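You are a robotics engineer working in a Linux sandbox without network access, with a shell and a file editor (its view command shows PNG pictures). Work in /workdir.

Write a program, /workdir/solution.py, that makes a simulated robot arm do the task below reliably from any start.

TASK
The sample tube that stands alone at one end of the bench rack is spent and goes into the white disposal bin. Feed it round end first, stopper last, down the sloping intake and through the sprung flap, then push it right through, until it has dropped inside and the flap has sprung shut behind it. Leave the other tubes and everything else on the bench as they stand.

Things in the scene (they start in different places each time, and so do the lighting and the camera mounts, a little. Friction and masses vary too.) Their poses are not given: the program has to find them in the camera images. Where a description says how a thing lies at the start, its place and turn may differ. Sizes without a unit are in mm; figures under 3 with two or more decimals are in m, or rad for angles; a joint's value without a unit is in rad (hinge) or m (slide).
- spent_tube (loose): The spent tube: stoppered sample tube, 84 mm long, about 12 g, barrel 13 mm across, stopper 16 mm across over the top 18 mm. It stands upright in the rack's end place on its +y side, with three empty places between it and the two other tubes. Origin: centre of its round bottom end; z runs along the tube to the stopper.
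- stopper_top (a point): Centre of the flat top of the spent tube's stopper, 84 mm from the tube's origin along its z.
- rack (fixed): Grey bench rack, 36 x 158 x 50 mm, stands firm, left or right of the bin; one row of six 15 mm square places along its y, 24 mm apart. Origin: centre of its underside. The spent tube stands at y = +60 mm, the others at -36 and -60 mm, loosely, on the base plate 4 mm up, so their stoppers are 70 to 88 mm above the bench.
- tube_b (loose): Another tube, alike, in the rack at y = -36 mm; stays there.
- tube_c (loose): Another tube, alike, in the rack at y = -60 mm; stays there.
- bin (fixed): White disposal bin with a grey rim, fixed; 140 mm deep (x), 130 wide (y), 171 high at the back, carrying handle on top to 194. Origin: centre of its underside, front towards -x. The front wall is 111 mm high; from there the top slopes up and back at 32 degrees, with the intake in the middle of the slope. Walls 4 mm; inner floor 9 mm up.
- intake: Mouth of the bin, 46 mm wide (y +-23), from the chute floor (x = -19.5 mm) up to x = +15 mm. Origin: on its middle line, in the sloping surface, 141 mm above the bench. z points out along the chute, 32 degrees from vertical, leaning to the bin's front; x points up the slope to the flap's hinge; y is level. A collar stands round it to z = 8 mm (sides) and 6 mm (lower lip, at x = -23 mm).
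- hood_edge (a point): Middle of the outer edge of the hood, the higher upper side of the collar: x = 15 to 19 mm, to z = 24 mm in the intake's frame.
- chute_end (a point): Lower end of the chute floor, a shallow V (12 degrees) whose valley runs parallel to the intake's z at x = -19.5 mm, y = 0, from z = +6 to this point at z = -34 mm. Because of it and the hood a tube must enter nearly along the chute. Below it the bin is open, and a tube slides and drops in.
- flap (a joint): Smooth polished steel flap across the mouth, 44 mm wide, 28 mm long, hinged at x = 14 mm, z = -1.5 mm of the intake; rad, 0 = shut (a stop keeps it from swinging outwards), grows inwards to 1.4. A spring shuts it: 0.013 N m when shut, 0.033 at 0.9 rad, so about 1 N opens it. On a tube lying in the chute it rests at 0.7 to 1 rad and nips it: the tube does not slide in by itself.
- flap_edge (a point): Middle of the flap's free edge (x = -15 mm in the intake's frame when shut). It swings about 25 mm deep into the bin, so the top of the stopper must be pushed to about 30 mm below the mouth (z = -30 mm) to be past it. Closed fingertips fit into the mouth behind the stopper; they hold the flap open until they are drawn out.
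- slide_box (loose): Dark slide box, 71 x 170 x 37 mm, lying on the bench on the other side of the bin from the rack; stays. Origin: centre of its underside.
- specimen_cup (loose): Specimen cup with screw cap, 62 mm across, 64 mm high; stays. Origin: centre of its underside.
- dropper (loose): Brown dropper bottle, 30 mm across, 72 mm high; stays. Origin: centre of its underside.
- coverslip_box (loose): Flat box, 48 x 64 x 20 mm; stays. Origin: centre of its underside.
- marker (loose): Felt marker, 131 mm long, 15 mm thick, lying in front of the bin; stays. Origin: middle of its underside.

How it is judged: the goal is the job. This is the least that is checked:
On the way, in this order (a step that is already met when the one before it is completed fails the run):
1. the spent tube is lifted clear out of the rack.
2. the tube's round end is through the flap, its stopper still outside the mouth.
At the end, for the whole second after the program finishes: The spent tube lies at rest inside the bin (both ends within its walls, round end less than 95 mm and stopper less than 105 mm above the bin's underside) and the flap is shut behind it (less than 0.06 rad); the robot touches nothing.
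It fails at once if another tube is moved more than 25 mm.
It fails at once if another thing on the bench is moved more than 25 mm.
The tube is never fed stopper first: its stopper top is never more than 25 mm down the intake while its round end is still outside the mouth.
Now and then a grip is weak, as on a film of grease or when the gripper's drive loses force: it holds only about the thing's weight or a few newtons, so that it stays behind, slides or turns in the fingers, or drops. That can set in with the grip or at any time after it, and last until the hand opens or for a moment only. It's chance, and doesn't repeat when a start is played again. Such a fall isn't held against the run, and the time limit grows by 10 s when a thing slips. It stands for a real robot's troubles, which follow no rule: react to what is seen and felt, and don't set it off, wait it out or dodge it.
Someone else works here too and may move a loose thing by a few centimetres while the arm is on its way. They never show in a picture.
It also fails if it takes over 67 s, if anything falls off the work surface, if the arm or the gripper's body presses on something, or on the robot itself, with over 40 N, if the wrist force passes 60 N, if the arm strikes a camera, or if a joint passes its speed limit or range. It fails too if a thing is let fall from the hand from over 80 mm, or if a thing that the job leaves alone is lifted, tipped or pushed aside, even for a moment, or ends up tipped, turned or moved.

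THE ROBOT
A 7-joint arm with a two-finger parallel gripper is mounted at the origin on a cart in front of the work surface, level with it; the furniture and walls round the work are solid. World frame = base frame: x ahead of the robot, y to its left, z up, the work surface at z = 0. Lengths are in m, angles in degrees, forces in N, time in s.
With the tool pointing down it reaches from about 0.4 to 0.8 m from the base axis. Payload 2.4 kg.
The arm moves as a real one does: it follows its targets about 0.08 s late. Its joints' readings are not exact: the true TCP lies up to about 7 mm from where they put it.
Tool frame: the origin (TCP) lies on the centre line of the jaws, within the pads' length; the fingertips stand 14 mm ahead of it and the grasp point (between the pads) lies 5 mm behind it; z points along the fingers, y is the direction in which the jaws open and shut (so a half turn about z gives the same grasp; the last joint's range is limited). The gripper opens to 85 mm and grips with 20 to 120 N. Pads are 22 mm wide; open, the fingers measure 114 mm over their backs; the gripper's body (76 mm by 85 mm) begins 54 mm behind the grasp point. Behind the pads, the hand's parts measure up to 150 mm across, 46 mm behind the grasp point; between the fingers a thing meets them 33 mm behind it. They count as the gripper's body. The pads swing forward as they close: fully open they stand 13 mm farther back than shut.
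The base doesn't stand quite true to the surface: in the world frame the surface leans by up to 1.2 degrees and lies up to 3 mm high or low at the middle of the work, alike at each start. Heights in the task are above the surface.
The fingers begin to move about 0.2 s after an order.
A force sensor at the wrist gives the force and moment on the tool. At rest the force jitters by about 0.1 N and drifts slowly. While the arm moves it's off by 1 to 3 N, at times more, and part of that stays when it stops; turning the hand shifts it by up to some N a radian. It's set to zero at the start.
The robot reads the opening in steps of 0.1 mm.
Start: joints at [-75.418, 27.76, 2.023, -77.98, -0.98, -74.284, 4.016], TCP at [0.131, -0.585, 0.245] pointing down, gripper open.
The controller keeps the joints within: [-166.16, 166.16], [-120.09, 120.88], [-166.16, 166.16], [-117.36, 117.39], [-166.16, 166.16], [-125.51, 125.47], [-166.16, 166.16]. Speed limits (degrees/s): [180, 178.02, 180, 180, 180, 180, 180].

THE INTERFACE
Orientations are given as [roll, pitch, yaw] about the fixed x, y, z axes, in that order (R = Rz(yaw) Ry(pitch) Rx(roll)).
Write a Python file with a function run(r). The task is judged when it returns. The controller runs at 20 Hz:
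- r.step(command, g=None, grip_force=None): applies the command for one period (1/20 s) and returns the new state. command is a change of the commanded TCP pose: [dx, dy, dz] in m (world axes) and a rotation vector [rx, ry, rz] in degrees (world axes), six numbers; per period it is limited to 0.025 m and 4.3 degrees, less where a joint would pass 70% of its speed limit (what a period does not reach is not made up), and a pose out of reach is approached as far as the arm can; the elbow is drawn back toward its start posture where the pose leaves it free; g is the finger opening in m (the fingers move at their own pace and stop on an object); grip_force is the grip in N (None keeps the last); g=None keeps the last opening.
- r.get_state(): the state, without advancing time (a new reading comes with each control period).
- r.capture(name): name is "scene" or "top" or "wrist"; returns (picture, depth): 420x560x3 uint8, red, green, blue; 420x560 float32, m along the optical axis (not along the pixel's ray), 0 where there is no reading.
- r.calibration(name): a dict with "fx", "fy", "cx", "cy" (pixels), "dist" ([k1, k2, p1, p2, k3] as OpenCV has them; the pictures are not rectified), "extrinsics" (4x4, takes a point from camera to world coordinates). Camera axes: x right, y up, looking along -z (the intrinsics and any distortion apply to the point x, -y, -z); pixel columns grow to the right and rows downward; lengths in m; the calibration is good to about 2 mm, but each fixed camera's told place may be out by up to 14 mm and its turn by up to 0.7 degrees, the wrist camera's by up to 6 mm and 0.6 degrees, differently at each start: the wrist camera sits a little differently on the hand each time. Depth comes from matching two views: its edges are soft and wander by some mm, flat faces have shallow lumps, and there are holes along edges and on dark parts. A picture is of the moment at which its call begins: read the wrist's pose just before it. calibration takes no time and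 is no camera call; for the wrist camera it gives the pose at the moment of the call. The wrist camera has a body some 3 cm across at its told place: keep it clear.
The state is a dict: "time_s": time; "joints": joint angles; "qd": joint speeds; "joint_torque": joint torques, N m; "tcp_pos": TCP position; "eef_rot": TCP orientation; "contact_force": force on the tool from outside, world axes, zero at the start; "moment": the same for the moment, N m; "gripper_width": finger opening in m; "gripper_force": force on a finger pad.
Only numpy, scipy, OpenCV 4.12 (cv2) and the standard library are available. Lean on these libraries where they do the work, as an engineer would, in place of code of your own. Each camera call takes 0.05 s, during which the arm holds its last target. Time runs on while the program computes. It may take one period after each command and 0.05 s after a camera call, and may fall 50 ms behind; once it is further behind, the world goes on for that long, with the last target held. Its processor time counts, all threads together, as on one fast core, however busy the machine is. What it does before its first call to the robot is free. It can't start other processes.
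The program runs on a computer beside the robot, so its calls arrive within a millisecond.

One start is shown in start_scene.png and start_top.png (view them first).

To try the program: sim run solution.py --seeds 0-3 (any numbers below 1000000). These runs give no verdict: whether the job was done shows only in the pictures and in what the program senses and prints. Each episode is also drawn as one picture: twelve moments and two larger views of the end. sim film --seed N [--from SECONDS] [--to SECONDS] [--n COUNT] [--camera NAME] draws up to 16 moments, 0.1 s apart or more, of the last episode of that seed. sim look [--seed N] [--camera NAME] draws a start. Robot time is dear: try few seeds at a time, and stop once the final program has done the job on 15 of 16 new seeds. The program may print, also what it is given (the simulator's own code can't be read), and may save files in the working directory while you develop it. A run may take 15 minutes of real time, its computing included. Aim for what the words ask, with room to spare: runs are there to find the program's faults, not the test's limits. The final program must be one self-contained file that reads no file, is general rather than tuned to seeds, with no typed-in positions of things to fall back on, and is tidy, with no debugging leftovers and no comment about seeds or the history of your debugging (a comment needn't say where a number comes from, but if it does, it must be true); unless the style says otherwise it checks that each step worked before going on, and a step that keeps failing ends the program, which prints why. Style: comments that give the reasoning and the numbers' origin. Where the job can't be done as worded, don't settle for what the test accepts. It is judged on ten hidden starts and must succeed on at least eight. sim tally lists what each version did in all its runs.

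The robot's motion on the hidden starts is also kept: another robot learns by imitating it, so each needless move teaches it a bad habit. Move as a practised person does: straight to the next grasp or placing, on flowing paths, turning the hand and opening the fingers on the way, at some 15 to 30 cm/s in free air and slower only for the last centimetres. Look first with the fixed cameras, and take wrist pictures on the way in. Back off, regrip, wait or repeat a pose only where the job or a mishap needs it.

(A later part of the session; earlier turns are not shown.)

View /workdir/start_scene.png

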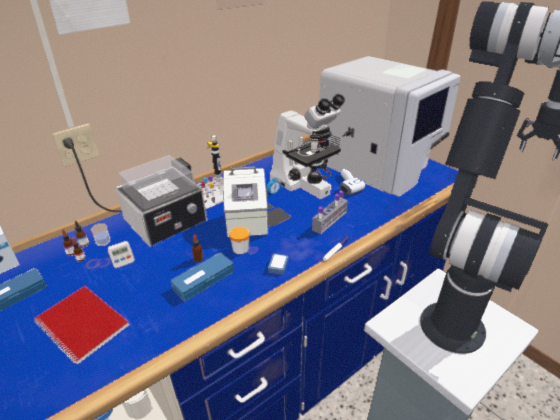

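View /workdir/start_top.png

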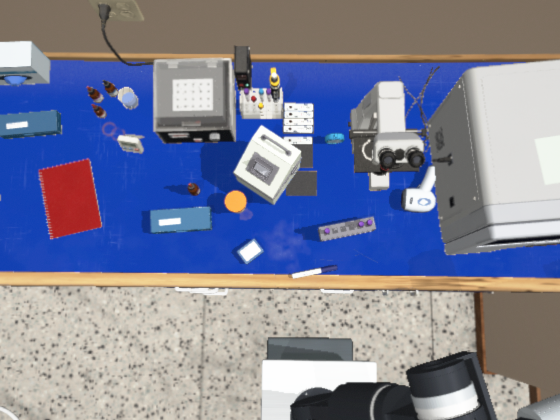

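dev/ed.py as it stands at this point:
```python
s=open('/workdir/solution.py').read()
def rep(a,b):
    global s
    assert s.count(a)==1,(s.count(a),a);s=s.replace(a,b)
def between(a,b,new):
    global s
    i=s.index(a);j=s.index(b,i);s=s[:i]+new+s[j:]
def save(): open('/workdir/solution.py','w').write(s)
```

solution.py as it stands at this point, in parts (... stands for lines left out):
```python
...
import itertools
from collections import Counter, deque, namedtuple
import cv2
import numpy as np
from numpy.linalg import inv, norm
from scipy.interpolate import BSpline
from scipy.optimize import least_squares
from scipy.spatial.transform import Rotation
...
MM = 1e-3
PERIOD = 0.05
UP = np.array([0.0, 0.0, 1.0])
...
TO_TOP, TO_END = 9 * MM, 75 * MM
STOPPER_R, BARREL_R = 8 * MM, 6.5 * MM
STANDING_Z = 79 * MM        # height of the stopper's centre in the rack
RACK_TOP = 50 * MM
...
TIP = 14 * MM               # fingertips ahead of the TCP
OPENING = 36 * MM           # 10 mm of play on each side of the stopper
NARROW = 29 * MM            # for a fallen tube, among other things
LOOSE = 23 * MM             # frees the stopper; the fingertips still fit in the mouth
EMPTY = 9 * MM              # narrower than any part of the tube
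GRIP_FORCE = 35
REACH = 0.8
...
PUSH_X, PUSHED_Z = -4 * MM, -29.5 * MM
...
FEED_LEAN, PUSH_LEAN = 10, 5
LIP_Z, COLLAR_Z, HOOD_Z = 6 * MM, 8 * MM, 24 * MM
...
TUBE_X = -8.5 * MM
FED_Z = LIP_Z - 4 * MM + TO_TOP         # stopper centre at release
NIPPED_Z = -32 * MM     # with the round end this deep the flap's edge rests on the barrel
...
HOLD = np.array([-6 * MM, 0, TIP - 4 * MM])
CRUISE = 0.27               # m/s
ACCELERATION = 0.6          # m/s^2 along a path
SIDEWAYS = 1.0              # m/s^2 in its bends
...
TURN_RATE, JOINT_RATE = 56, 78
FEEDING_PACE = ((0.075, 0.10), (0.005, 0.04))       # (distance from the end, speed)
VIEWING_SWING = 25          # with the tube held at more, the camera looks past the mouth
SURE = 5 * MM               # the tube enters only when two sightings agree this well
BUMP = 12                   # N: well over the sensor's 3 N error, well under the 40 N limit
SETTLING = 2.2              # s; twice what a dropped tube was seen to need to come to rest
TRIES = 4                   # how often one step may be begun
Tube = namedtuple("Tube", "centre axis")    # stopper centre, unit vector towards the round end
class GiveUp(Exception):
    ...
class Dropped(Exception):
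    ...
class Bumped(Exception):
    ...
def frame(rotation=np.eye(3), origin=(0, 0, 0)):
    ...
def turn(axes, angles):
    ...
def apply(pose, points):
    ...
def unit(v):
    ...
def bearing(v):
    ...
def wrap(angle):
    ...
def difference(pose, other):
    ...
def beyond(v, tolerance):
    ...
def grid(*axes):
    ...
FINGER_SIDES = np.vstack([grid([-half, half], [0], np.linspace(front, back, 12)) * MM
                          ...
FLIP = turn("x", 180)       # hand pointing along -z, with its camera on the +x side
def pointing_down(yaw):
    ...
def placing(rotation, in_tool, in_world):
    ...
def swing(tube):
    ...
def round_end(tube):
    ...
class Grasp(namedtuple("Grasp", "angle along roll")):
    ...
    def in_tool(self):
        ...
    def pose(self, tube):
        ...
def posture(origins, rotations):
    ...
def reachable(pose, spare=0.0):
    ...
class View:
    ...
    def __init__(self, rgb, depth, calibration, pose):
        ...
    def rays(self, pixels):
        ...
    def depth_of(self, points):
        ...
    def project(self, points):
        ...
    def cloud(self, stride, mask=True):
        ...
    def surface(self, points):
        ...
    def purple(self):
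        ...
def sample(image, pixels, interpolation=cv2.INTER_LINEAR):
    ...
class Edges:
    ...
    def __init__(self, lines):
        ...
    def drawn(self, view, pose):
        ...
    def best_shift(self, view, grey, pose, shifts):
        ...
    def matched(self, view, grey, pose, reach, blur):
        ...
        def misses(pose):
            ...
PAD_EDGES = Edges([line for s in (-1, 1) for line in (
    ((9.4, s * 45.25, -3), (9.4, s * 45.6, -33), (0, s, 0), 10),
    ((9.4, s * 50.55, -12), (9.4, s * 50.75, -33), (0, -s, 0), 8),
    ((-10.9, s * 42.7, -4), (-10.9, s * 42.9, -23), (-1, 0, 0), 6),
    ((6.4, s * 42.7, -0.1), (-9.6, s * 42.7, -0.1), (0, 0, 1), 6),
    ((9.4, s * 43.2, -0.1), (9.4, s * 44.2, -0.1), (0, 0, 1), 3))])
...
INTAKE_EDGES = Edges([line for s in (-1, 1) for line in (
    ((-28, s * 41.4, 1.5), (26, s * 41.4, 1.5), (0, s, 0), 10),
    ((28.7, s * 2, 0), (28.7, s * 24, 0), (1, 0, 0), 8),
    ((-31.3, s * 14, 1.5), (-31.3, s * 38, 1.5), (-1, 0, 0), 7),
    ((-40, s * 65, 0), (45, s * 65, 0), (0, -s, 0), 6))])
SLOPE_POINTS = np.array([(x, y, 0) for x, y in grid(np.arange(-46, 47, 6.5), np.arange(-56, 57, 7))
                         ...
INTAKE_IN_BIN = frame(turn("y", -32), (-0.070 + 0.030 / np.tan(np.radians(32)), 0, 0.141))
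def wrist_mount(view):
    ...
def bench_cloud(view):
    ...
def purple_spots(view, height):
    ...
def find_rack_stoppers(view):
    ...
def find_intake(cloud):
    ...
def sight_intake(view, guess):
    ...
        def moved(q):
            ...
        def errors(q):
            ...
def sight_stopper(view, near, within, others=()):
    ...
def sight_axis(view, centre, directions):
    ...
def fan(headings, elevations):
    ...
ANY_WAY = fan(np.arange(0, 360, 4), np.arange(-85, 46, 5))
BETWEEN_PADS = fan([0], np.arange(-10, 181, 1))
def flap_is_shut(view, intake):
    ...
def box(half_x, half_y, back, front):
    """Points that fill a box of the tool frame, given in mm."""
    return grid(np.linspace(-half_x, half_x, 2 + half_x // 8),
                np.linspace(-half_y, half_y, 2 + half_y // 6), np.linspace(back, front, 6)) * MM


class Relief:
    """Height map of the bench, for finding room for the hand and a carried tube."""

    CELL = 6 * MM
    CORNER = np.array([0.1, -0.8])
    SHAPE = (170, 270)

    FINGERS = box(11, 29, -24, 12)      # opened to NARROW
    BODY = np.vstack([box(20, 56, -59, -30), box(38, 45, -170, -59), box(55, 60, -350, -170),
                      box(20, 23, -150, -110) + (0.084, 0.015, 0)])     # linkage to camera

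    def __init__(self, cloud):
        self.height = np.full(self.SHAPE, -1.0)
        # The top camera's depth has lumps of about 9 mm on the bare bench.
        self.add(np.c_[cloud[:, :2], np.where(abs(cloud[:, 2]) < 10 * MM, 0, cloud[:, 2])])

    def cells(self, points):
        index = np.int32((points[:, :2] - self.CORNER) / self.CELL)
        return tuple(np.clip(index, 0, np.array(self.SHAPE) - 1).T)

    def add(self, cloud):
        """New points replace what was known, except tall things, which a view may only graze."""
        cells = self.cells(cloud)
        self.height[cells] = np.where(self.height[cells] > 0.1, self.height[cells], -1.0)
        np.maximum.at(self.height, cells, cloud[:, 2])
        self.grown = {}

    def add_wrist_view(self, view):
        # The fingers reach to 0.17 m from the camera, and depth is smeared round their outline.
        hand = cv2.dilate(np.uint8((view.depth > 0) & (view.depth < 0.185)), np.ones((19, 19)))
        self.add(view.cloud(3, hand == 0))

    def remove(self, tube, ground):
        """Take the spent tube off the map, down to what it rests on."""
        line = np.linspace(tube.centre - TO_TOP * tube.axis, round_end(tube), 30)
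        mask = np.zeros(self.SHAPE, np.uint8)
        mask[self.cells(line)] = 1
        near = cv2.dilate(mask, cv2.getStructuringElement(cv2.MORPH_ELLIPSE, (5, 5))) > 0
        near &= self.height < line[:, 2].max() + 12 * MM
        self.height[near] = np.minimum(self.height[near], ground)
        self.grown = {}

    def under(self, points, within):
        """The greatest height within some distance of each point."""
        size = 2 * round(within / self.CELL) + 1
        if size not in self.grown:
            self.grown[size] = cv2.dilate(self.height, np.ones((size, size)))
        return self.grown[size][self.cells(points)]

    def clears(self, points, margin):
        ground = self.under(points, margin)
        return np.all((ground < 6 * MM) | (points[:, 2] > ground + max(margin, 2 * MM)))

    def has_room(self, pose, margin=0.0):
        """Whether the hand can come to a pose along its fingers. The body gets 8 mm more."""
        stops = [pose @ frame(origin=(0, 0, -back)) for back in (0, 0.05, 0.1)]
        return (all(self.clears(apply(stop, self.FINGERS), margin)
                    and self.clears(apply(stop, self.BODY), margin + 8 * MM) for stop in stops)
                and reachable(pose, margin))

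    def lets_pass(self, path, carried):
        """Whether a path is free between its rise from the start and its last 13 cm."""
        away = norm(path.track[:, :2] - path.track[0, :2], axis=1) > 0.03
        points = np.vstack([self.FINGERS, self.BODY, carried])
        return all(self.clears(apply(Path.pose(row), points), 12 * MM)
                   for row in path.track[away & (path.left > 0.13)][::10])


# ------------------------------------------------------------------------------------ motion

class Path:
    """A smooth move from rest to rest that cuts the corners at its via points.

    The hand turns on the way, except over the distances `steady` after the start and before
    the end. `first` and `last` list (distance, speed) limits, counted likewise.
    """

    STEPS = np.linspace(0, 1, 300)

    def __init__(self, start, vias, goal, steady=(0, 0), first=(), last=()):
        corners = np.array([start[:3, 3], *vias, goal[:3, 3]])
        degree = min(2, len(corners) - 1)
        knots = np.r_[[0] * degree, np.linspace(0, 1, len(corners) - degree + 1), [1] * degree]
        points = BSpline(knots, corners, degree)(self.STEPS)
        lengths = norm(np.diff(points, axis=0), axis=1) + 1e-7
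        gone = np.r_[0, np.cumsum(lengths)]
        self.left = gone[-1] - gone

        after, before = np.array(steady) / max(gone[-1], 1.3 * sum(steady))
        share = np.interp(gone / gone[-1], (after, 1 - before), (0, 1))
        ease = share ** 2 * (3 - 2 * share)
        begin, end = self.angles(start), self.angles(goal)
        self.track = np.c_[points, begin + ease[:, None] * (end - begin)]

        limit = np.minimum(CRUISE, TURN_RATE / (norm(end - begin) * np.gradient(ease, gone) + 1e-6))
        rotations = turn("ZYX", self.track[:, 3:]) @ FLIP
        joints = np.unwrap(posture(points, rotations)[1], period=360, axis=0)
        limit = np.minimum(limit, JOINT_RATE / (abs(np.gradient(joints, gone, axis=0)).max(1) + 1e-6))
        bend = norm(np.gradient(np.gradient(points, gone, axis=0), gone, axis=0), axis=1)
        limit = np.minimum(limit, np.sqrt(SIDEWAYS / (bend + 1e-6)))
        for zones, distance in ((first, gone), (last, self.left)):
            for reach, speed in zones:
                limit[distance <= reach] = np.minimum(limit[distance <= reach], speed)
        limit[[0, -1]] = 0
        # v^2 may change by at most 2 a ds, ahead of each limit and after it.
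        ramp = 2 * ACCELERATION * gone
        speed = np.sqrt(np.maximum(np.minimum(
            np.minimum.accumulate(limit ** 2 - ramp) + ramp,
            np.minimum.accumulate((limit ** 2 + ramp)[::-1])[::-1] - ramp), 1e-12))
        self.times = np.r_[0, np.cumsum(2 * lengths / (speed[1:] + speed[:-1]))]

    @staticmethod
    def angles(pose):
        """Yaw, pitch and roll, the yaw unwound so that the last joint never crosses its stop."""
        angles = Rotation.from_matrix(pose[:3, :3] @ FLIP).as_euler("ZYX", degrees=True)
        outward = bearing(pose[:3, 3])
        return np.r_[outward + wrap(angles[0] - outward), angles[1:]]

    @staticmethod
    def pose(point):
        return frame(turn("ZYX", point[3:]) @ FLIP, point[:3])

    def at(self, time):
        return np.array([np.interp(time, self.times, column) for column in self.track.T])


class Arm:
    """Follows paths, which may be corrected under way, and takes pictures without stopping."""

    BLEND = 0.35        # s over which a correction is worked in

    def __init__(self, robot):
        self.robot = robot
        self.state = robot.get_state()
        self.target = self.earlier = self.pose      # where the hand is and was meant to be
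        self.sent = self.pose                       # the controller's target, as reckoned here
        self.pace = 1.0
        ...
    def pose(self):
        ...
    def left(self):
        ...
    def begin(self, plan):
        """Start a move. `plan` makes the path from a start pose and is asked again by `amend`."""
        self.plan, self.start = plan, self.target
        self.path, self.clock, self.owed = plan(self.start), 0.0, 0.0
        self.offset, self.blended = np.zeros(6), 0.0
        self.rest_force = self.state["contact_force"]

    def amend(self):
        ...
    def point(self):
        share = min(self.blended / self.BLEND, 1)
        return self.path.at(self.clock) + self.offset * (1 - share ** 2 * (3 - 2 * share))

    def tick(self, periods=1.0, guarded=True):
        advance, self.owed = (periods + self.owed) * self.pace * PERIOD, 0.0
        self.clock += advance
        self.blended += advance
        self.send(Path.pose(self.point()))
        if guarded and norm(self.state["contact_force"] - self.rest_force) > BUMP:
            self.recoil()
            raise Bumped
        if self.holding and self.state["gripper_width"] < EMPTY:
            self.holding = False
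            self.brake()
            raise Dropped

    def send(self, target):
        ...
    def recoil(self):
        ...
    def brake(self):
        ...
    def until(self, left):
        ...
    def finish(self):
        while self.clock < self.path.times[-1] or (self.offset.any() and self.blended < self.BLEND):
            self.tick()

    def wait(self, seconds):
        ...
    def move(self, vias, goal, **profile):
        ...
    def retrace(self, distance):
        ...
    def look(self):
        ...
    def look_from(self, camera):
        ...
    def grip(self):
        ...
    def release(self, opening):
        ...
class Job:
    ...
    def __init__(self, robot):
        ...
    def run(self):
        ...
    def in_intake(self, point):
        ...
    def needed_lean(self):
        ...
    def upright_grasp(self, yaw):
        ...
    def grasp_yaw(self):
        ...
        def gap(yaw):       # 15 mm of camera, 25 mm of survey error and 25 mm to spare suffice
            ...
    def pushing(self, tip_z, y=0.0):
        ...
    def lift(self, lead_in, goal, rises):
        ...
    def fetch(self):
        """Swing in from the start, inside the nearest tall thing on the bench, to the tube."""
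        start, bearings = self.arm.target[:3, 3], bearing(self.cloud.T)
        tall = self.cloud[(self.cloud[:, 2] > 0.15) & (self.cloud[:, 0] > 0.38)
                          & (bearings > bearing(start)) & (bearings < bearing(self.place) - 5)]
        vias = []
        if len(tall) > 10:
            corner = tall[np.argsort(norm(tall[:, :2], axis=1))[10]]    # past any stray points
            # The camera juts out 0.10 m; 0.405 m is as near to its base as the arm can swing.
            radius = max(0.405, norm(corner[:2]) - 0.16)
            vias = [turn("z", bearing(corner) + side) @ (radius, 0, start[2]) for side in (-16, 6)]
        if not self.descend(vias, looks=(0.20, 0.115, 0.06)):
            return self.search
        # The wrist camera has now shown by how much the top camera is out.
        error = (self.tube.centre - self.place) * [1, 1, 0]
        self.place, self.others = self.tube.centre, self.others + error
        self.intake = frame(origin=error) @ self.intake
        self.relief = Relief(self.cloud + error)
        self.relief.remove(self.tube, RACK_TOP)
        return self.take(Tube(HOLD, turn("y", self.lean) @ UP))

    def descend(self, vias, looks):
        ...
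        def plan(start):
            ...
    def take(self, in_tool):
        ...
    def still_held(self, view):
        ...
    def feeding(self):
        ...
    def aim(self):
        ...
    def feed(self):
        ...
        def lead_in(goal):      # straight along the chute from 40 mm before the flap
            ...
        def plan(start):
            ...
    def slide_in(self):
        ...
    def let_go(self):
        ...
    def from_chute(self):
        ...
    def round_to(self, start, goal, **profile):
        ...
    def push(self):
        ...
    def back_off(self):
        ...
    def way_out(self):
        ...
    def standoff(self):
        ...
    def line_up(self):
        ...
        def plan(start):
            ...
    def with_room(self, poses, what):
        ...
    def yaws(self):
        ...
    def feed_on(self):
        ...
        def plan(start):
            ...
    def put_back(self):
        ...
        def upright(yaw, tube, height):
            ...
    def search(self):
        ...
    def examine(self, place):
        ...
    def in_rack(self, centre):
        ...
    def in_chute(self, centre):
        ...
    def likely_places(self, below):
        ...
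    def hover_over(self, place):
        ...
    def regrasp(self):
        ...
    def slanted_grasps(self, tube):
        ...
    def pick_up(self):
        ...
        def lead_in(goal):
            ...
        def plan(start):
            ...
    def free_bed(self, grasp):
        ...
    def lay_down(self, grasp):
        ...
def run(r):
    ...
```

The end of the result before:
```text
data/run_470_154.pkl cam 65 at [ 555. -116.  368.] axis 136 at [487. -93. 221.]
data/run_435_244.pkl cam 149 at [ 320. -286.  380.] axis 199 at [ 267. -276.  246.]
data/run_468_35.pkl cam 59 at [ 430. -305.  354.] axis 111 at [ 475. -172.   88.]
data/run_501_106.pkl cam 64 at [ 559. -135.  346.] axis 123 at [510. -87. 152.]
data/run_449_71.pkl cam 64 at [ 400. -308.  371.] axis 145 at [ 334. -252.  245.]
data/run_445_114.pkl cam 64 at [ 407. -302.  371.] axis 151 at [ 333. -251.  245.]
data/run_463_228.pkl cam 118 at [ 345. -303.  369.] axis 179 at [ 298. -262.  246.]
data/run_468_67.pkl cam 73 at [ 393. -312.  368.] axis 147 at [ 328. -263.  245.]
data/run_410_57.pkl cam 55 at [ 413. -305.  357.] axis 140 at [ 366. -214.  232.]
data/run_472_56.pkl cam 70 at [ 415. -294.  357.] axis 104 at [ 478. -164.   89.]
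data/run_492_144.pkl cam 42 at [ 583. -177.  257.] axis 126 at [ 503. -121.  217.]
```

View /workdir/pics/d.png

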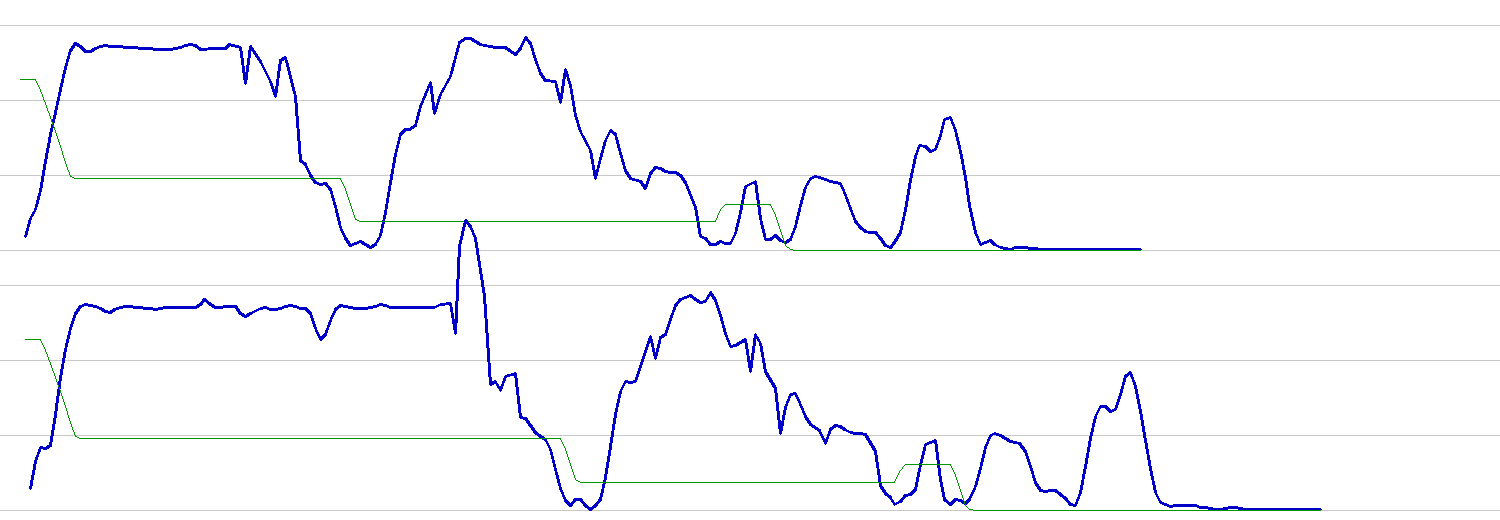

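```bash
cd /workdir; cat > dev/edit11.py <<'E'
from ed import *
rep('''    BLEND = 0.35        # s over which a correction is worked in

''','')
rep("self.offset, self.blended = np.zeros(6), 0.0","self.offset, self.blended = np.zeros(6), 1.0")
rep('''        share = min(self.blended / self.BLEND, 1)
''','''        share = min(self.blended, 1)
''')
rep('''        self.blended += advance
''','''        # A correction is worked in at about 4 cm/s, and over no less than 0.3 s.
        self.blended += advance / max(0.3, norm(self.offset[:3]) / 0.04)
''')
rep("or (self.offset.any() and self.blended < self.BLEND):","or self.blended < 1:")
rep('''            vias = [turn("z", bearing(corner) + side) @ (radius, 0, start[2]) for side in (-16, 6)]
''','''            arc = [(-16, radius), (6, radius)]
            if bearing(self.place) - bearing(corner) > 55:      # the far side: keep off the base
                arc.append((32, radius + 0.02))
            vias = [turn("z", bearing(corner) + side) @ (out, 0, start[2]) for side, out in arc]
''')
save()
E
cd dev; python3 edit11.py; cd ..; cat -n solution.py | sed -n 1,560p
```

```bash
cd /workdir; cat -n solution.py | sed -n '560,$p' | head -330
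```

```bash
cd /workdir; cat -n solution.py | sed -n '890,$p'
```

```text
     1	"""Take the spent tube from the rack and post it through the flap of the disposal bin.
     2	
     3	The top camera gives the rough places of rack and bin; wrist pictures on the way in give the
     4	exact ones. The hand takes the tube by its stopper from above, feeds it down the chute until the
     5	flap nips it, lets go, shuts its fingers and pushes the stopper past the flap. Holding the
     6	stopper the fingers are 45 mm across and the mouth is 46, hence the two strokes.
     7	
     8	Lengths are in m and angles in degrees. Sizes are the task's unless a comment says otherwise.
     9	"""
    10	import itertools
    11	from collections import Counter, deque, namedtuple
    12	
    13	import cv2
    14	import numpy as np
    15	from numpy.linalg import inv, norm
    16	from scipy.interpolate import BSpline
    17	from scipy.optimize import least_squares
    18	from scipy.spatial.transform import Rotation
    19	
    20	cv2.setNumThreads(1)        # all threads are charged as one core
    21	
    22	MM = 1e-3
    23	PERIOD = 0.05
    24	UP = np.array([0.0, 0.0, 1.0])
    25	
    26	# Tube, measured from the centre of its 18 mm stopper.
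    27	TO_TOP, TO_END = 9 * MM, 75 * MM
    28	STOPPER_R, BARREL_R = 8 * MM, 6.5 * MM
    29	STANDING_Z = 79 * MM        # height of the stopper's centre in the rack
    30	RACK_TOP = 50 * MM
    31	
    32	# Hand.
    33	TIP = 14 * MM               # fingertips ahead of the TCP
    34	OPENING = 36 * MM           # 10 mm of play on each side of the stopper
    35	NARROW = 29 * MM            # for a fallen tube, among other things
    36	LOOSE = 23 * MM             # frees the stopper; the fingertips still fit in the mouth
    37	EMPTY = 9 * MM              # narrower than any part of the tube
    38	GRIP_FORCE = 35
    39	REACH = 0.8
    40	
    41	# Intake frame. The 22 mm wide fingertips must pass between the chute floor (x = -18 mm under
    42	# their corners) and the wide open flap (x = +9 mm), so they push along x = -4 mm.
    43	PUSH_X, PUSHED_Z = -4 * MM, -29.5 * MM
    44	# With a bin near the robot, a hand in line with the chute would fold the elbow to its stop.
    45	# It then leans towards the hood, as far as leaves 2 mm between hood and fingers.
    46	FEED_LEAN, PUSH_LEAN = 10, 5
    47	LIP_Z, COLLAR_Z, HOOD_Z = 6 * MM, 8 * MM, 24 * MM
    48	# The stopper's shoulder stands 1.5 mm proud of the barrel and catches on the lip if it slides
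    49	# along the floor. So it is carried in 3 mm above the floor, and let go 4 mm beyond the lip.
    50	TUBE_X = -8.5 * MM
    51	FED_Z = LIP_Z - 4 * MM + TO_TOP         # stopper centre at release
    52	NIPPED_Z = -32 * MM     # with the round end this deep the flap's edge rests on the barrel
    53	# Stopper centre in the tool frame. Held by its top 13 mm and 6 mm off the pads' middle, it
    54	# gets that far with the pads' corners still clear of the lip.
    55	HOLD = np.array([-6 * MM, 0, TIP - 4 * MM])
    56	
    57	CRUISE = 0.27               # m/s
    58	ACCELERATION = 0.6          # m/s^2 along a path
    59	SIDEWAYS = 1.0              # m/s^2 in its bends
    60	# Degrees/s. Round a picture the pace is 1.5 times this, and the controller allows 86 and 126.
    61	TURN_RATE, JOINT_RATE = 56, 78
    62	FEEDING_PACE = ((0.075, 0.10), (0.005, 0.04))       # (distance from the end, speed)
    63	VIEWING_SWING = 25          # with the tube held at more, the camera looks past the mouth
    64	SURE = 5 * MM               # the tube enters only when two sightings agree this well
    65	BUMP = 12                   # N: well over the sensor's 3 N error, well under the 40 N limit
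    66	SETTLING = 2.2              # s; twice what a dropped tube was seen to need to come to rest
    67	TRIES = 4                   # how often one step may be begun
    68	
    69	Tube = namedtuple("Tube", "centre axis")    # stopper centre, unit vector towards the round end
    70	
    71	
    72	class GiveUp(Exception):
    73	    """The job cannot be finished."""
    74	
    75	
    76	class Dropped(Exception):
    77	    """The fingers have closed on nothing."""
    78	
    79	
    80	class Bumped(Exception):
    81	    """The hand has met something firm."""
    82	
    83	
    84	# ---------------------------------------------------------------------------------- geometry
    85	
    86	def frame(rotation=np.eye(3), origin=(0, 0, 0)):
    87	    pose = np.eye(4)
    88	    pose[:3, :3], pose[:3, 3] = rotation, origin
    89	    return pose
    90	
    91	
    92	def turn(axes, angles):
    93	    return Rotation.from_euler(axes, angles, degrees=True).as_matrix()
    94	
    95	
    96	def apply(pose, points):
    97	    return np.asarray(points) @ pose[:3, :3].T + pose[:3, 3]
    98	
    99	
   100	def unit(v):
   101	    return v / norm(v, axis=-1, keepdims=True)
   102	
   103	
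   104	def bearing(v):
   105	    return np.degrees(np.arctan2(v[1], v[0]))
   106	
   107	
   108	def wrap(angle):
   109	    return (angle + 180) % 360 - 180
   110	
   111	
   112	def difference(pose, other):
   113	    """Shift and rotation vector, in world axes, that lead from the other pose to this one."""
   114	    spin = Rotation.from_matrix(pose[:3, :3] @ other[:3, :3].T).as_rotvec(degrees=True)
   115	    return np.r_[pose[:3, 3] - other[:3, 3], spin]
   116	
   117	
   118	def beyond(v, tolerance):
   119	    return v * (1 - tolerance / max(norm(v), tolerance))
   120	
   121	
   122	def grid(*axes):
   123	    return np.stack(np.meshgrid(*axes, indexing="ij"), -1).reshape(-1, len(axes))
   124	
   125	
   126	# The fingers' outline seen along the jaws' axis, measured in wrist depth pictures.
   127	FINGER_SIDES = np.vstack([grid([-half, half], [0], np.linspace(front, back, 12)) * MM
   128	                          for half, front, back in ((11, 14, -24), (13.5, -24, -49), (20, -49, -60))])
   129	
   130	FLIP = turn("x", 180)       # hand pointing along -z, with its camera on the +x side
   131	
   132	
   133	def pointing_down(yaw):
   134	    return turn("z", yaw) @ FLIP
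   135	
   136	
   137	def placing(rotation, in_tool, in_world):
   138	    """The hand pose with this rotation that brings a point of the tool frame to a place."""
   139	    return frame(rotation, in_world - rotation @ in_tool)
   140	
   141	
   142	def swing(tube):
   143	    """Angle of a held tube from the fingers' direction; it can only turn about the jaws' axis."""
   144	    return np.degrees(np.arctan2(tube.axis[0], tube.axis[2]))
   145	
   146	
   147	def round_end(tube):
   148	    return tube.centre + TO_END * tube.axis
   149	
   150	
   151	class Grasp(namedtuple("Grasp", "angle along roll")):
   152	    """A grasp of a tube that lies on something.
   153	
   154	    `angle` is the tube's swing in the hand, `along` the pads' distance from the stopper's centre
   155	    and `roll` the hand's tilt about the tube. A slanted hand takes the tube in its pads' lower
   156	    corner. The lowest corner of the open fingers stays 2 mm above what the tube lies on.
   157	    """
   158	
   159	    def in_tool(self):
   160	        axis = turn("y", self.angle) @ UP
   161	        x = -6.5 * MM * np.sign(np.round(axis[0] * axis[2], 2))
   162	        corner = abs(axis[2]) * (11 * MM - abs(x)) + 22 * MM * abs(np.sin(np.radians(self.roll)))
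   163	        z = TIP - (STOPPER_R - 1.8 * MM - corner) / max(abs(axis[0]), 0.6)
   164	        return Tube(np.array([x, 0, z]) - self.along * axis, axis)
   165	
   166	    def pose(self, tube):
   167	        level = unit(np.cross(tube.axis, UP)) * np.sign(self.angle)
   168	        along = np.c_[np.cross(level, tube.axis), level, tube.axis]
   169	        return placing(along @ turn("ZY", (self.roll, -self.angle)), self.in_tool().centre, tube.centre)
   170	
   171	
   172	def posture(origins, rotations):
   173	    """Shoulder-to-wrist distance and rough angles of joints 1, 5, 6 and 7 for hand poses.
   174	
   175	    The link lengths were fitted to logged joint angles. Leaving out the links' side offsets
   176	    and the elbow's swivel costs about 10 degrees.
   177	    """
   178	    shoulder, upper, fore, hand = 0.268, 0.440, 0.407, 0.300
   179	    reach = origins - hand * rotations[:, :, 2] - shoulder * UP
   180	    span = np.minimum(norm(reach, axis=1), upper + fore - MM)
   181	    slope = (np.arctan2(norm(reach[:, :2], axis=1), reach[:, 2])
   182	             + np.arccos((fore ** 2 + span ** 2 - upper ** 2) / (2 * fore * span)))
   183	    forearm = Rotation.from_euler("ZY", np.c_[bearing(reach.T), np.degrees(slope)], degrees=True)
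   184	    wrist = forearm.inv() * Rotation.from_matrix(rotations @ turn("z", 180))
   185	    return span, np.c_[bearing(reach.T), wrist.as_euler("ZYZ", degrees=True)]
   186	
   187	
   188	def reachable(pose, spare=0.0):
   189	    """Whether the arm can take this pose inside its joints' ranges, with some reach to spare."""
   190	    (span,), ((_, j5, j6, j7),) = posture(pose[None, :3, 3], pose[None, :3, :3])
   191	    twist = wrap(bearing(pose[:3, 3]) - bearing(pose[:3, 0]))
   192	    # The elbow's stop is at a span of 0.444 m; the wrist's 46 mm offset adds to it when turned.
   193	    folded = 0.450 + 0.046 * max(0, np.sin(np.radians(-j5)))
   194	    return (folded + spare < span < 0.80 and abs(j5) < 120 and 20 < j6 < 112
   195	            and max(abs(j7), abs(twist)) < 152)
   196	
   197	
   198	# -------------------------------------------------------------------------------- perception
   199	
   200	class View:
   201	    """One picture with its depth and the pose of its camera."""
   202	
   203	    def __init__(self, rgb, depth, calibration, pose):
   204	        self.rgb, self.depth, self.pose, self.eye = rgb, depth, pose, pose[:3, 3]
   205	        self.focal = np.array([calibration["fx"], calibration["fy"]])
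   206	        self.middle = np.array([calibration["cx"], calibration["cy"]])
   207	        self.distortion = np.asarray(calibration["dist"], float)
   208	
   209	    def rays(self, pixels):
   210	        """Rays through the pixels, scaled to unit depth."""
   211	        flat = (np.reshape(pixels, (-1, 1, 2)) - self.middle) / self.focal
   212	        x, y = cv2.undistortPoints(flat, np.eye(3), self.distortion)[:, 0].T
   213	        return np.c_[x, -y, -np.ones_like(x)] @ self.pose[:3, :3].T
   214	
   215	    def depth_of(self, points):
   216	        return (self.eye - points) @ self.pose[:3, 2]
   217	
   218	    def project(self, points):
   219	        # These lenses have radial distortion only.
   220	        local = (points - self.eye) @ self.pose[:3, :3]
   221	        flat = local[..., :2] * [1, -1] / np.maximum(-local[..., 2:], MM)
   222	        r2 = (flat ** 2).sum(-1, keepdims=True)
   223	        k1, k2, _, _, k3 = self.distortion
   224	        return self.middle + self.focal * flat * (1 + r2 * (k1 + r2 * (k2 + r2 * k3)))
   225	
   226	    def cloud(self, stride, mask=True):
   227	        depth = cv2.medianBlur(self.depth, 5) * mask        # the median removes specks
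   228	        v, u = np.array(np.nonzero(depth[::stride, ::stride])) * stride
   229	        return self.eye + self.rays(np.c_[u, v]) * depth[v, u, None]
   230	
   231	    def surface(self, points):
   232	        """What the camera sees in the direction of each point (NaN where there is no depth)."""
   233	        depth = sample(self.depth, self.project(points), cv2.INTER_NEAREST)
   234	        scale = np.where(depth > 0, depth, np.nan) / self.depth_of(points)
   235	        return self.eye + (points - self.eye) * scale[..., None]
   236	
   237	    def purple(self):
   238	        """About 0.3 on a stopper, lit or shaded; near 0 or below on bench, blood and labels."""
   239	        red, green, blue = cv2.split(self.rgb.astype(np.float32))
   240	        return (np.minimum(red, 0.8 * blue) - green) / (np.maximum(red, blue) + 10)
   241	
   242	
   243	def sample(image, pixels, interpolation=cv2.INTER_LINEAR):
   244	    where = np.float32(pixels).reshape(len(pixels), -1, 2)
   245	    return cv2.remap(image, where, None, interpolation).reshape(pixels.shape[:-1])
   246	
   247	
   248	class Edges:
   249	    """Points along known straight edges of a thing, to be laid onto a picture of it."""
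   250	
   251	    def __init__(self, lines):
   252	        """Each line: its two ends in mm, a direction towards its brighter side, a point count."""
   253	        self.points = np.vstack([np.linspace(a, b, n) for a, b, _, n in lines]) * MM
   254	        self.along = np.vstack([[unit(np.subtract(b, a))] * n for a, b, _, n in lines])
   255	        self.bright = np.vstack([[side] * n for _, _, side, n in lines])
   256	
   257	    def drawn(self, view, pose):
   258	        """Pixels of the points, and picture normals that point to the brighter side."""
   259	        pixels, ahead, aside = (view.project(apply(pose, self.points + 0.1 * MM * step))
   260	                                for step in (0, self.along, self.bright))
   261	        normals = unit((ahead - pixels)[:, ::-1] * [-1, 1])
   262	        return pixels, normals * np.sign((normals * (aside - pixels)).sum(1, keepdims=True))
   263	
   264	    def best_shift(self, view, grey, pose, shifts):
   265	        """The shifted pose with most contrast; capped, so that no one strong edge decides."""
   266	        _, normals = self.drawn(view, pose)
   267	        pixels = view.project(apply(pose, self.points + shifts[:, None]))
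   268	        log = cv2.GaussianBlur(np.log(grey + 8), (0, 0), 1.5)
   269	        contrast = sample(log, pixels + 2 * normals) - sample(log, pixels - 2 * normals)
   270	        return pose @ frame(origin=shifts[np.clip(contrast, -0.4, 0.4).mean(1).argmax()])
   271	
   272	    def matched(self, view, grey, pose, reach, blur):
   273	        """Find the edges within `reach` pixels. Returns a function: pose -> misses in pixels."""
   274	        pixels, normals = self.drawn(view, pose)
   275	        steps = np.arange(-reach - 1, reach + 1.01, 0.25)
   276	        across = sample(cv2.GaussianBlur(grey, (0, 0), blur),
   277	                        pixels[:, None] + normals[:, None] * steps[:, None])
   278	        rise = across[:, 6:] - across[:, :-6]
   279	        found = pixels + normals * steps[3:-3][rise.argmax(1), None]
   280	        seen = rise.max(1) > 2
   281	
   282	        def misses(pose):
   283	            gap = ((view.project(apply(pose, self.points)) - found) * normals).sum(1)
   284	            return np.where(seen, gap, 2 * reach)
   285	        return misses
   286	
   287	
   288	# The open pads in the tool frame: both borders of the bright side, the far side and the tip of
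   289	# the dark face. Fitted to wrist pictures, then placed in x by spinning the hand over a stopper
   290	# and in z by touching the bench.
   291	PAD_EDGES = Edges([line for s in (-1, 1) for line in (
   292	    ((9.4, s * 45.25, -3), (9.4, s * 45.6, -33), (0, s, 0), 10),
   293	    ((9.4, s * 50.55, -12), (9.4, s * 50.75, -33), (0, -s, 0), 8),
< truncated 60 characters >-1, 0, 0), 6),
   295	    ((6.4, s * 42.7, -0.1), (-9.6, s * 42.7, -0.1), (0, 0, 1), 6),
   296	    ((9.4, s * 43.2, -0.1), (9.4, s * 44.2, -0.1), (0, 0, 1), 3))])
   297	
   298	# The grey plate round the mouth (measured in wrist pictures against flap edge and hood) and
   299	# the sides of the slope, in the intake frame. The tube hides the middle of the lower border.
   300	INTAKE_EDGES = Edges([line for s in (-1, 1) for line in (
   301	    ((-28, s * 41.4, 1.5), (26, s * 41.4, 1.5), (0, s, 0), 10),
   302	    ((28.7, s * 2, 0), (28.7, s * 24, 0), (1, 0, 0), 8),
   303	    ((-31.3, s * 14, 1.5), (-31.3, s * 38, 1.5), (-1, 0, 0), 7),
   304	    ((-40, s * 65, 0), (45, s * 65, 0), (0, -s, 0), 6))])
   305	
   306	SLOPE_POINTS = np.array([(x, y, 0) for x, y in grid(np.arange(-46, 47, 6.5), np.arange(-56, 57, 7))
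   307	                         if abs(x) > 36 or abs(y) > 46]) * MM       # the bare white slope
   308	
   309	# The slope rises 30 mm from the front wall to the intake.
   310	INTAKE_IN_BIN = frame(turn("y", -32), (-0.070 + 0.030 / np.tan(np.radians(32)), 0, 0.141))
   311	
   312	
   313	def wrist_mount(view):
   314	    """True pose of the wrist camera on the hand, from a view of the open pads in the tool frame.
   315	
   316	    The told place is up to 6 mm out, twice the play of the fingers in the mouth. A shift that
   317	    makes the pads fit also cancels the small error of turn for things close to the pads.
   318	    """
   319	    grey = np.float32(view.rgb.max(2))
   320	    pads = PAD_EDGES.best_shift(view, grey, frame(), grid(*[np.arange(-9, 9.1, 1.5)] * 3) * MM)
   321	    for reach in (4, 2):
   322	        misses = PAD_EDGES.matched(view, grey, pads, reach, blur=0.8)
   323	        fit = least_squares(lambda t: misses(frame(origin=t * MM)), pads[:3, 3] / MM,
   324	                            loss="cauchy", f_scale=0.7, ftol=1e-4)
   325	        pads = frame(origin=fit.x * MM)
   326	    if np.mean(abs(fit.fun) < 1.5) < 0.6:
   327	        raise GiveUp("the wrist camera does not show the finger pads")
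   328	    return inv(pads) @ view.pose
   329	
   330	
   331	def bench_cloud(view):
   332	    """The top camera's points over the bench, as heights above it."""
   333	    points = view.cloud(2)
   334	    points = points[(points[:, 0] > 0.33) & (points[:, 0] < 1.0) & (abs(points[:, 1]) < 0.7)]
   335	    basis = np.c_[points[:, :2], np.ones(len(points))]
   336	    height = points[:, 2]
   337	    for tolerance in (0.03, 0.012, 0.007):
   338	        flat = abs(height) < tolerance
   339	        plane = np.linalg.lstsq(basis[flat], points[flat, 2], rcond=None)[0]
   340	        height = points[:, 2] - basis @ plane
   341	    return np.c_[points[:, :2], height]
   342	
   343	
   344	def purple_spots(view, height):
   345	    """Purple spots in a fixed camera's picture, taken to be at a given height, within reach."""
   346	    purple = cv2.GaussianBlur(view.purple(), (0, 0), 1)
   347	    v, u = np.nonzero((purple > 0.09) & (purple == cv2.dilate(purple, np.ones((5, 5)))))
   348	    if not len(u):
   349	        return np.empty((0, 3))
   350	    rays = view.rays(np.c_[u, v])
   351	    spots = view.eye + rays * (height - view.eye[2]) / rays[:, 2:]
   352	    return spots[(spots[:, 0] > 0.33) & (norm(spots[:, :2], axis=1) < REACH)]
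   353	
   354	
   355	def find_rack_stoppers(view):
   356	    """The spent tube's stopper, then the two that stand in line with it 96 and 120 mm away."""
   357	    spots = purple_spots(view, STANDING_Z + TO_TOP) - TO_TOP * UP
   358	    best, least = None, 15 * MM
   359	    for lone, last in itertools.permutations(spots, 2):
   360	        gaps = norm(spots - (0.2 * lone + 0.8 * last), axis=1)
   361	        miss = abs(norm(lone - last) - 0.120) + gaps.min()
   362	        if miss < least:
   363	            best, least = np.array([lone, spots[gaps.argmin()], last]), miss
   364	    return best
   365	
   366	
   367	def find_intake(cloud):
   368	    """Rough intake frame: the raised patch with the bin's outline and sloping top."""
   369	    raised = cloud[(cloud[:, 2] > 0.10) & (cloud[:, 2] < 0.20)]
   370	    cells = tuple(np.int32((raised[:, :2] - raised[:, :2].min(0)) / 0.008).T)
   371	    occupied = np.zeros(np.max(cells, axis=1) + 1, np.uint8)
   372	    occupied[cells] = 1
   373	    count, labels = cv2.connectedComponents(
   374	        cv2.morphologyEx(occupied, cv2.MORPH_OPEN, np.ones((3, 3))), connectivity=4)
   375	    best, least = None, 25 * MM
   376	    for label in range(1, count):
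   377	        patch = raised[labels[cells] == label]
   378	        centre, size, angle = cv2.minAreaRect(np.float32(patch[:, :2]))
   379	        for yaw in angle + 90 * np.arange(4):
   380	            pose = frame(turn("z", yaw), (*centre, 0))
   381	            x, _, z = apply(inv(pose), patch).T
   382	            top = np.minimum(0.111 + (x + 0.070) * np.tan(np.radians(32)), 0.171)
   383	            miss = np.median(abs(top - z)) + 0.3 * (abs(max(size) - 0.14) + abs(min(size) - 0.13))
   384	            if miss < least:
   385	                best, least = pose @ INTAKE_IN_BIN, miss
   386	    return best
   387	
   388	
   389	def sight_intake(view, guess):
   390	    """Intake frame from a wrist picture, or None: depth fixes the slope, edges the place on it."""
   391	    points = view.surface(apply(guess, SLOPE_POINTS))
   392	    points = points[abs(apply(inv(guess), points)[:, 2]) < 25 * MM]
   393	    on_slope = np.ones(len(points), bool)
   394	    for tolerance in (8 * MM, 4 * MM, 2 * MM):
   395	        if on_slope.sum() < 30:
   396	            return None
   397	        middle = points[on_slope].mean(0)
   398	        normal = np.linalg.svd(points[on_slope] - middle, full_matrices=False)[2][2]
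   399	        on_slope = abs((points - middle) @ normal) < tolerance
   400	    points, normal = points[on_slope], normal * np.sign(normal[2])
   401	    pose = frame(turn("z", bearing(-normal)) @ INTAKE_IN_BIN[:3, :3],
   402	                 guess[:3, 3] + normal * ((middle - guess[:3, 3]) @ normal))
   403	
   404	    grey = np.float32(view.rgb[..., 0])     # in red the blue bench is darkest
   405	    span = np.arange(-45, 45.1, 2.5)        # half as much again as the top camera's worst error
   406	    pose = INTAKE_EDGES.best_shift(view, grey, pose, grid(span, span, [0]) * MM)
   407	    for reach in (5, 4):
   408	        # In dim light a moving picture shows each edge several times; the blur merges them.
   409	        misses = INTAKE_EDGES.matched(view, grey, pose, reach, blur=2.0)
   410	
   411	        def moved(q):
   412	            return pose @ frame(Rotation.from_rotvec(q[3:], degrees=True).as_matrix(), q[:3] * MM)
   413	
   414	        def errors(q):
   415	            return np.r_[misses(moved(q)), apply(inv(moved(q)), points)[:, 2] / MM]
   416	        pose = moved(least_squares(errors, np.zeros(6), loss="soft_l1", f_scale=0.5, max_nfev=5).x)
   417	    # At full speed the blur itself moves an edge by up to 4 pixels.
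   418	    return pose if np.mean(abs(misses(pose)) < 4) > 0.7 else None
   419	
   420	
   421	def sight_stopper(view, near, within, others=()):
   422	    """Centre of the stopper nearest to a place, but for `others`, in a wrist picture, or None."""
   423	    behind = view.depth > view.depth_of(near) + within + 0.03
   424	    mask = np.uint8((view.purple() > 0.1) & ~behind)
   425	    count, labels, stats, middles = cv2.connectedComponentsWithStats(
   426	        cv2.morphologyEx(mask, cv2.MORPH_OPEN, np.ones((3, 3))))
   427	    best = None
   428	    for label in range(1, count):
   429	        depths = view.depth[(labels == label) & (view.depth > 0)]
   430	        if len(depths) < 30:
   431	            continue
   432	        depth, ray = np.median(depths), view.rays(middles[label])[0]
   433	        area = stats[label, cv2.CC_STAT_AREA] * (depth / view.focal[0] / MM) ** 2
   434	        # A stopper shows 200 to 350 mm^2, and its centre lies about 7 mm behind its face.
   435	        centre = view.eye + ray * depth + unit(ray) * 7 * MM
   436	        known = norm(centre[:2]) > REACH or any(norm(centre - other) < 15 * MM for other in others)
   437	        if 90 < area < 520 and norm(centre - near) < within and not known:
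   438	            best, within = centre, norm(centre - near)
   439	    return best
   440	
   441	
   442	def sight_axis(view, centre, directions):
   443	    """The direction from the stopper in which the depth picture shows the barrel, or None."""
   444	    aside = np.array([-0.65, 0, 0.65, -1.9, 1.9]) * BARREL_R       # three on it, two beside it
   445	    line = centre + directions[:, None] * np.linspace(18 * MM, 66 * MM, 9)[:, None]
   446	    across = np.cross(directions[:, None], unit(line - view.eye))
   447	    sine = np.maximum(norm(across, axis=-1, keepdims=True), 0.05)
   448	    points = line[:, :, None] + (across / sine)[:, :, None] * aside[:, None]
   449	    # How far the seen surface stands proud of the axis, towards the camera.
   450	    proud = sine * (norm(points - view.eye, axis=-1) - norm(view.surface(points) - view.eye, axis=-1))
   451	    miss = proud[..., :3] - np.sqrt(BARREL_R ** 2 - aside[:3] ** 2)
   452	    fits = np.nan_to_num(np.exp(-(miss / (2.5 * MM)) ** 2)).mean(2)
   453	    flat = np.all(proud[..., 3:] > 0, axis=2)       # a face that merely lies at the right depth
   454	    score = (fits * ~flat * (sine[..., 0] > 0.2)).mean(1)
   455	    if score.max() < 0.3:
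   456	        return None
   457	    close = directions @ directions[score.argmax()] > 0.97
   458	    return unit(np.maximum(score - 0.7 * score.max(), 0) * close @ directions)
   459	
   460	
   461	def fan(headings, elevations):
   462	    a, e = np.radians(grid(headings, elevations)).T
   463	    return np.c_[np.cos(a) * np.cos(e), np.sin(a) * np.cos(e), np.sin(e)]
   464	
   465	
   466	ANY_WAY = fan(np.arange(0, 360, 4), np.arange(-85, 46, 5))
   467	BETWEEN_PADS = fan([0], np.arange(-10, 181, 1))
   468	
   469	
   470	def flap_is_shut(view, intake):
   471	    """Shut, the flap lies 1.5 mm under the slope; a tube holds it 15 mm down or stands on it."""
   472	    face = grid(np.arange(-11, -2, 2), np.arange(-16, 17, 2), [-1.5]) * MM
   473	    z = apply(inv(intake), view.surface(apply(intake, face)))[:, 2]
   474	    z = z[np.isfinite(z)]
   475	    return len(z) > 10 and np.mean(abs(z + 1 * MM) < 3 * MM) > 0.75
   476	
   477	
   478	def box(half_x, half_y, back, front):
   479	    """Points that fill a box of the tool frame, given in mm."""
   480	    return grid(np.linspace(-half_x, half_x, 2 + half_x // 8),
   481	                np.linspace(-half_y, half_y, 2 + half_y // 6), np.linspace(back, front, 6)) * MM
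   482	
   483	
   484	class Relief:
   485	    """Height map of the bench, for finding room for the hand and a carried tube."""
   486	
   487	    CELL = 6 * MM
   488	    CORNER = np.array([0.1, -0.8])
   489	    SHAPE = (170, 270)
   490	
   491	    FINGERS = box(11, 29, -24, 12)      # opened to NARROW
   492	    BODY = np.vstack([box(20, 56, -59, -30), box(38, 45, -170, -59), box(55, 60, -350, -170),
   493	                      box(20, 23, -150, -110) + (0.084, 0.015, 0)])     # linkage to camera
   494	
   495	    def __init__(self, cloud):
   496	        self.height = np.full(self.SHAPE, -1.0)
   497	        # The top camera's depth has lumps of about 9 mm on the bare bench.
   498	        self.add(np.c_[cloud[:, :2], np.where(abs(cloud[:, 2]) < 10 * MM, 0, cloud[:, 2])])
   499	
   500	    def cells(self, points):
   501	        index = np.int32((points[:, :2] - self.CORNER) / self.CELL)
   502	        return tuple(np.clip(index, 0, np.array(self.SHAPE) - 1).T)
   503	
   504	    def add(self, cloud):
   505	        """New points replace what was known, except tall things, which a view may only graze."""
   506	        cells = self.cells(cloud)
   507	        self.height[cells] = np.where(self.height[cells] > 0.1, self.height[cells], -1.0)
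   508	        np.maximum.at(self.height, cells, cloud[:, 2])
   509	        self.grown = {}
   510	
   511	    def add_wrist_view(self, view):
   512	        # The fingers reach to 0.17 m from the camera, and depth is smeared round their outline.
   513	        hand = cv2.dilate(np.uint8((view.depth > 0) & (view.depth < 0.185)), np.ones((19, 19)))
   514	        self.add(view.cloud(3, hand == 0))
   515	
   516	    def remove(self, tube, ground):
   517	        """Take the spent tube off the map, down to what it rests on."""
   518	        line = np.linspace(tube.centre - TO_TOP * tube.axis, round_end(tube), 30)
   519	        mask = np.zeros(self.SHAPE, np.uint8)
   520	        mask[self.cells(line)] = 1
   521	        near = cv2.dilate(mask, cv2.getStructuringElement(cv2.MORPH_ELLIPSE, (5, 5))) > 0
   522	        near &= self.height < line[:, 2].max() + 12 * MM
   523	        self.height[near] = np.minimum(self.height[near], ground)
   524	        self.grown = {}
   525	
   526	    def under(self, points, within):
   527	        """The greatest height within some distance of each point."""
   528	        size = 2 * round(within / self.CELL) + 1
   529	        if size not in self.grown:
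   530	            self.grown[size] = cv2.dilate(self.height, np.ones((size, size)))
   531	        return self.grown[size][self.cells(points)]
   532	
   533	    def clears(self, points, margin):
   534	        ground = self.under(points, margin)
   535	        return np.all((ground < 6 * MM) | (points[:, 2] > ground + max(margin, 2 * MM)))
   536	
   537	    def has_room(self, pose, margin=0.0):
   538	        """Whether the hand can come to a pose along its fingers. The body gets 8 mm more."""
   539	        stops = [pose @ frame(origin=(0, 0, -back)) for back in (0, 0.05, 0.1)]
   540	        return (all(self.clears(apply(stop, self.FINGERS), margin)
   541	                    and self.clears(apply(stop, self.BODY), margin + 8 * MM) for stop in stops)
   542	                and reachable(pose, margin))
   543	
   544	    def lets_pass(self, path, carried):
   545	        """Whether a path is free between its rise from the start and its last 13 cm."""
   546	        away = norm(path.track[:, :2] - path.track[0, :2], axis=1) > 0.03
   547	        points = np.vstack([self.FINGERS, self.BODY, carried])
   548	        return all(self.clears(apply(Path.pose(row), points), 12 * MM)
   549	                   for row in path.track[away & (path.left > 0.13)][::10])
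   550	
   551	
   552	# ------------------------------------------------------------------------------------ motion
   553	
   554	class Path:
   555	    """A smooth move from rest to rest that cuts the corners at its via points.
   556	
   557	    The hand turns on the way, except over the distances `steady` after the start and before
   558	    the end. `first` and `last` list (distance, speed) limits, counted likewise.
   559	    """
   560
```

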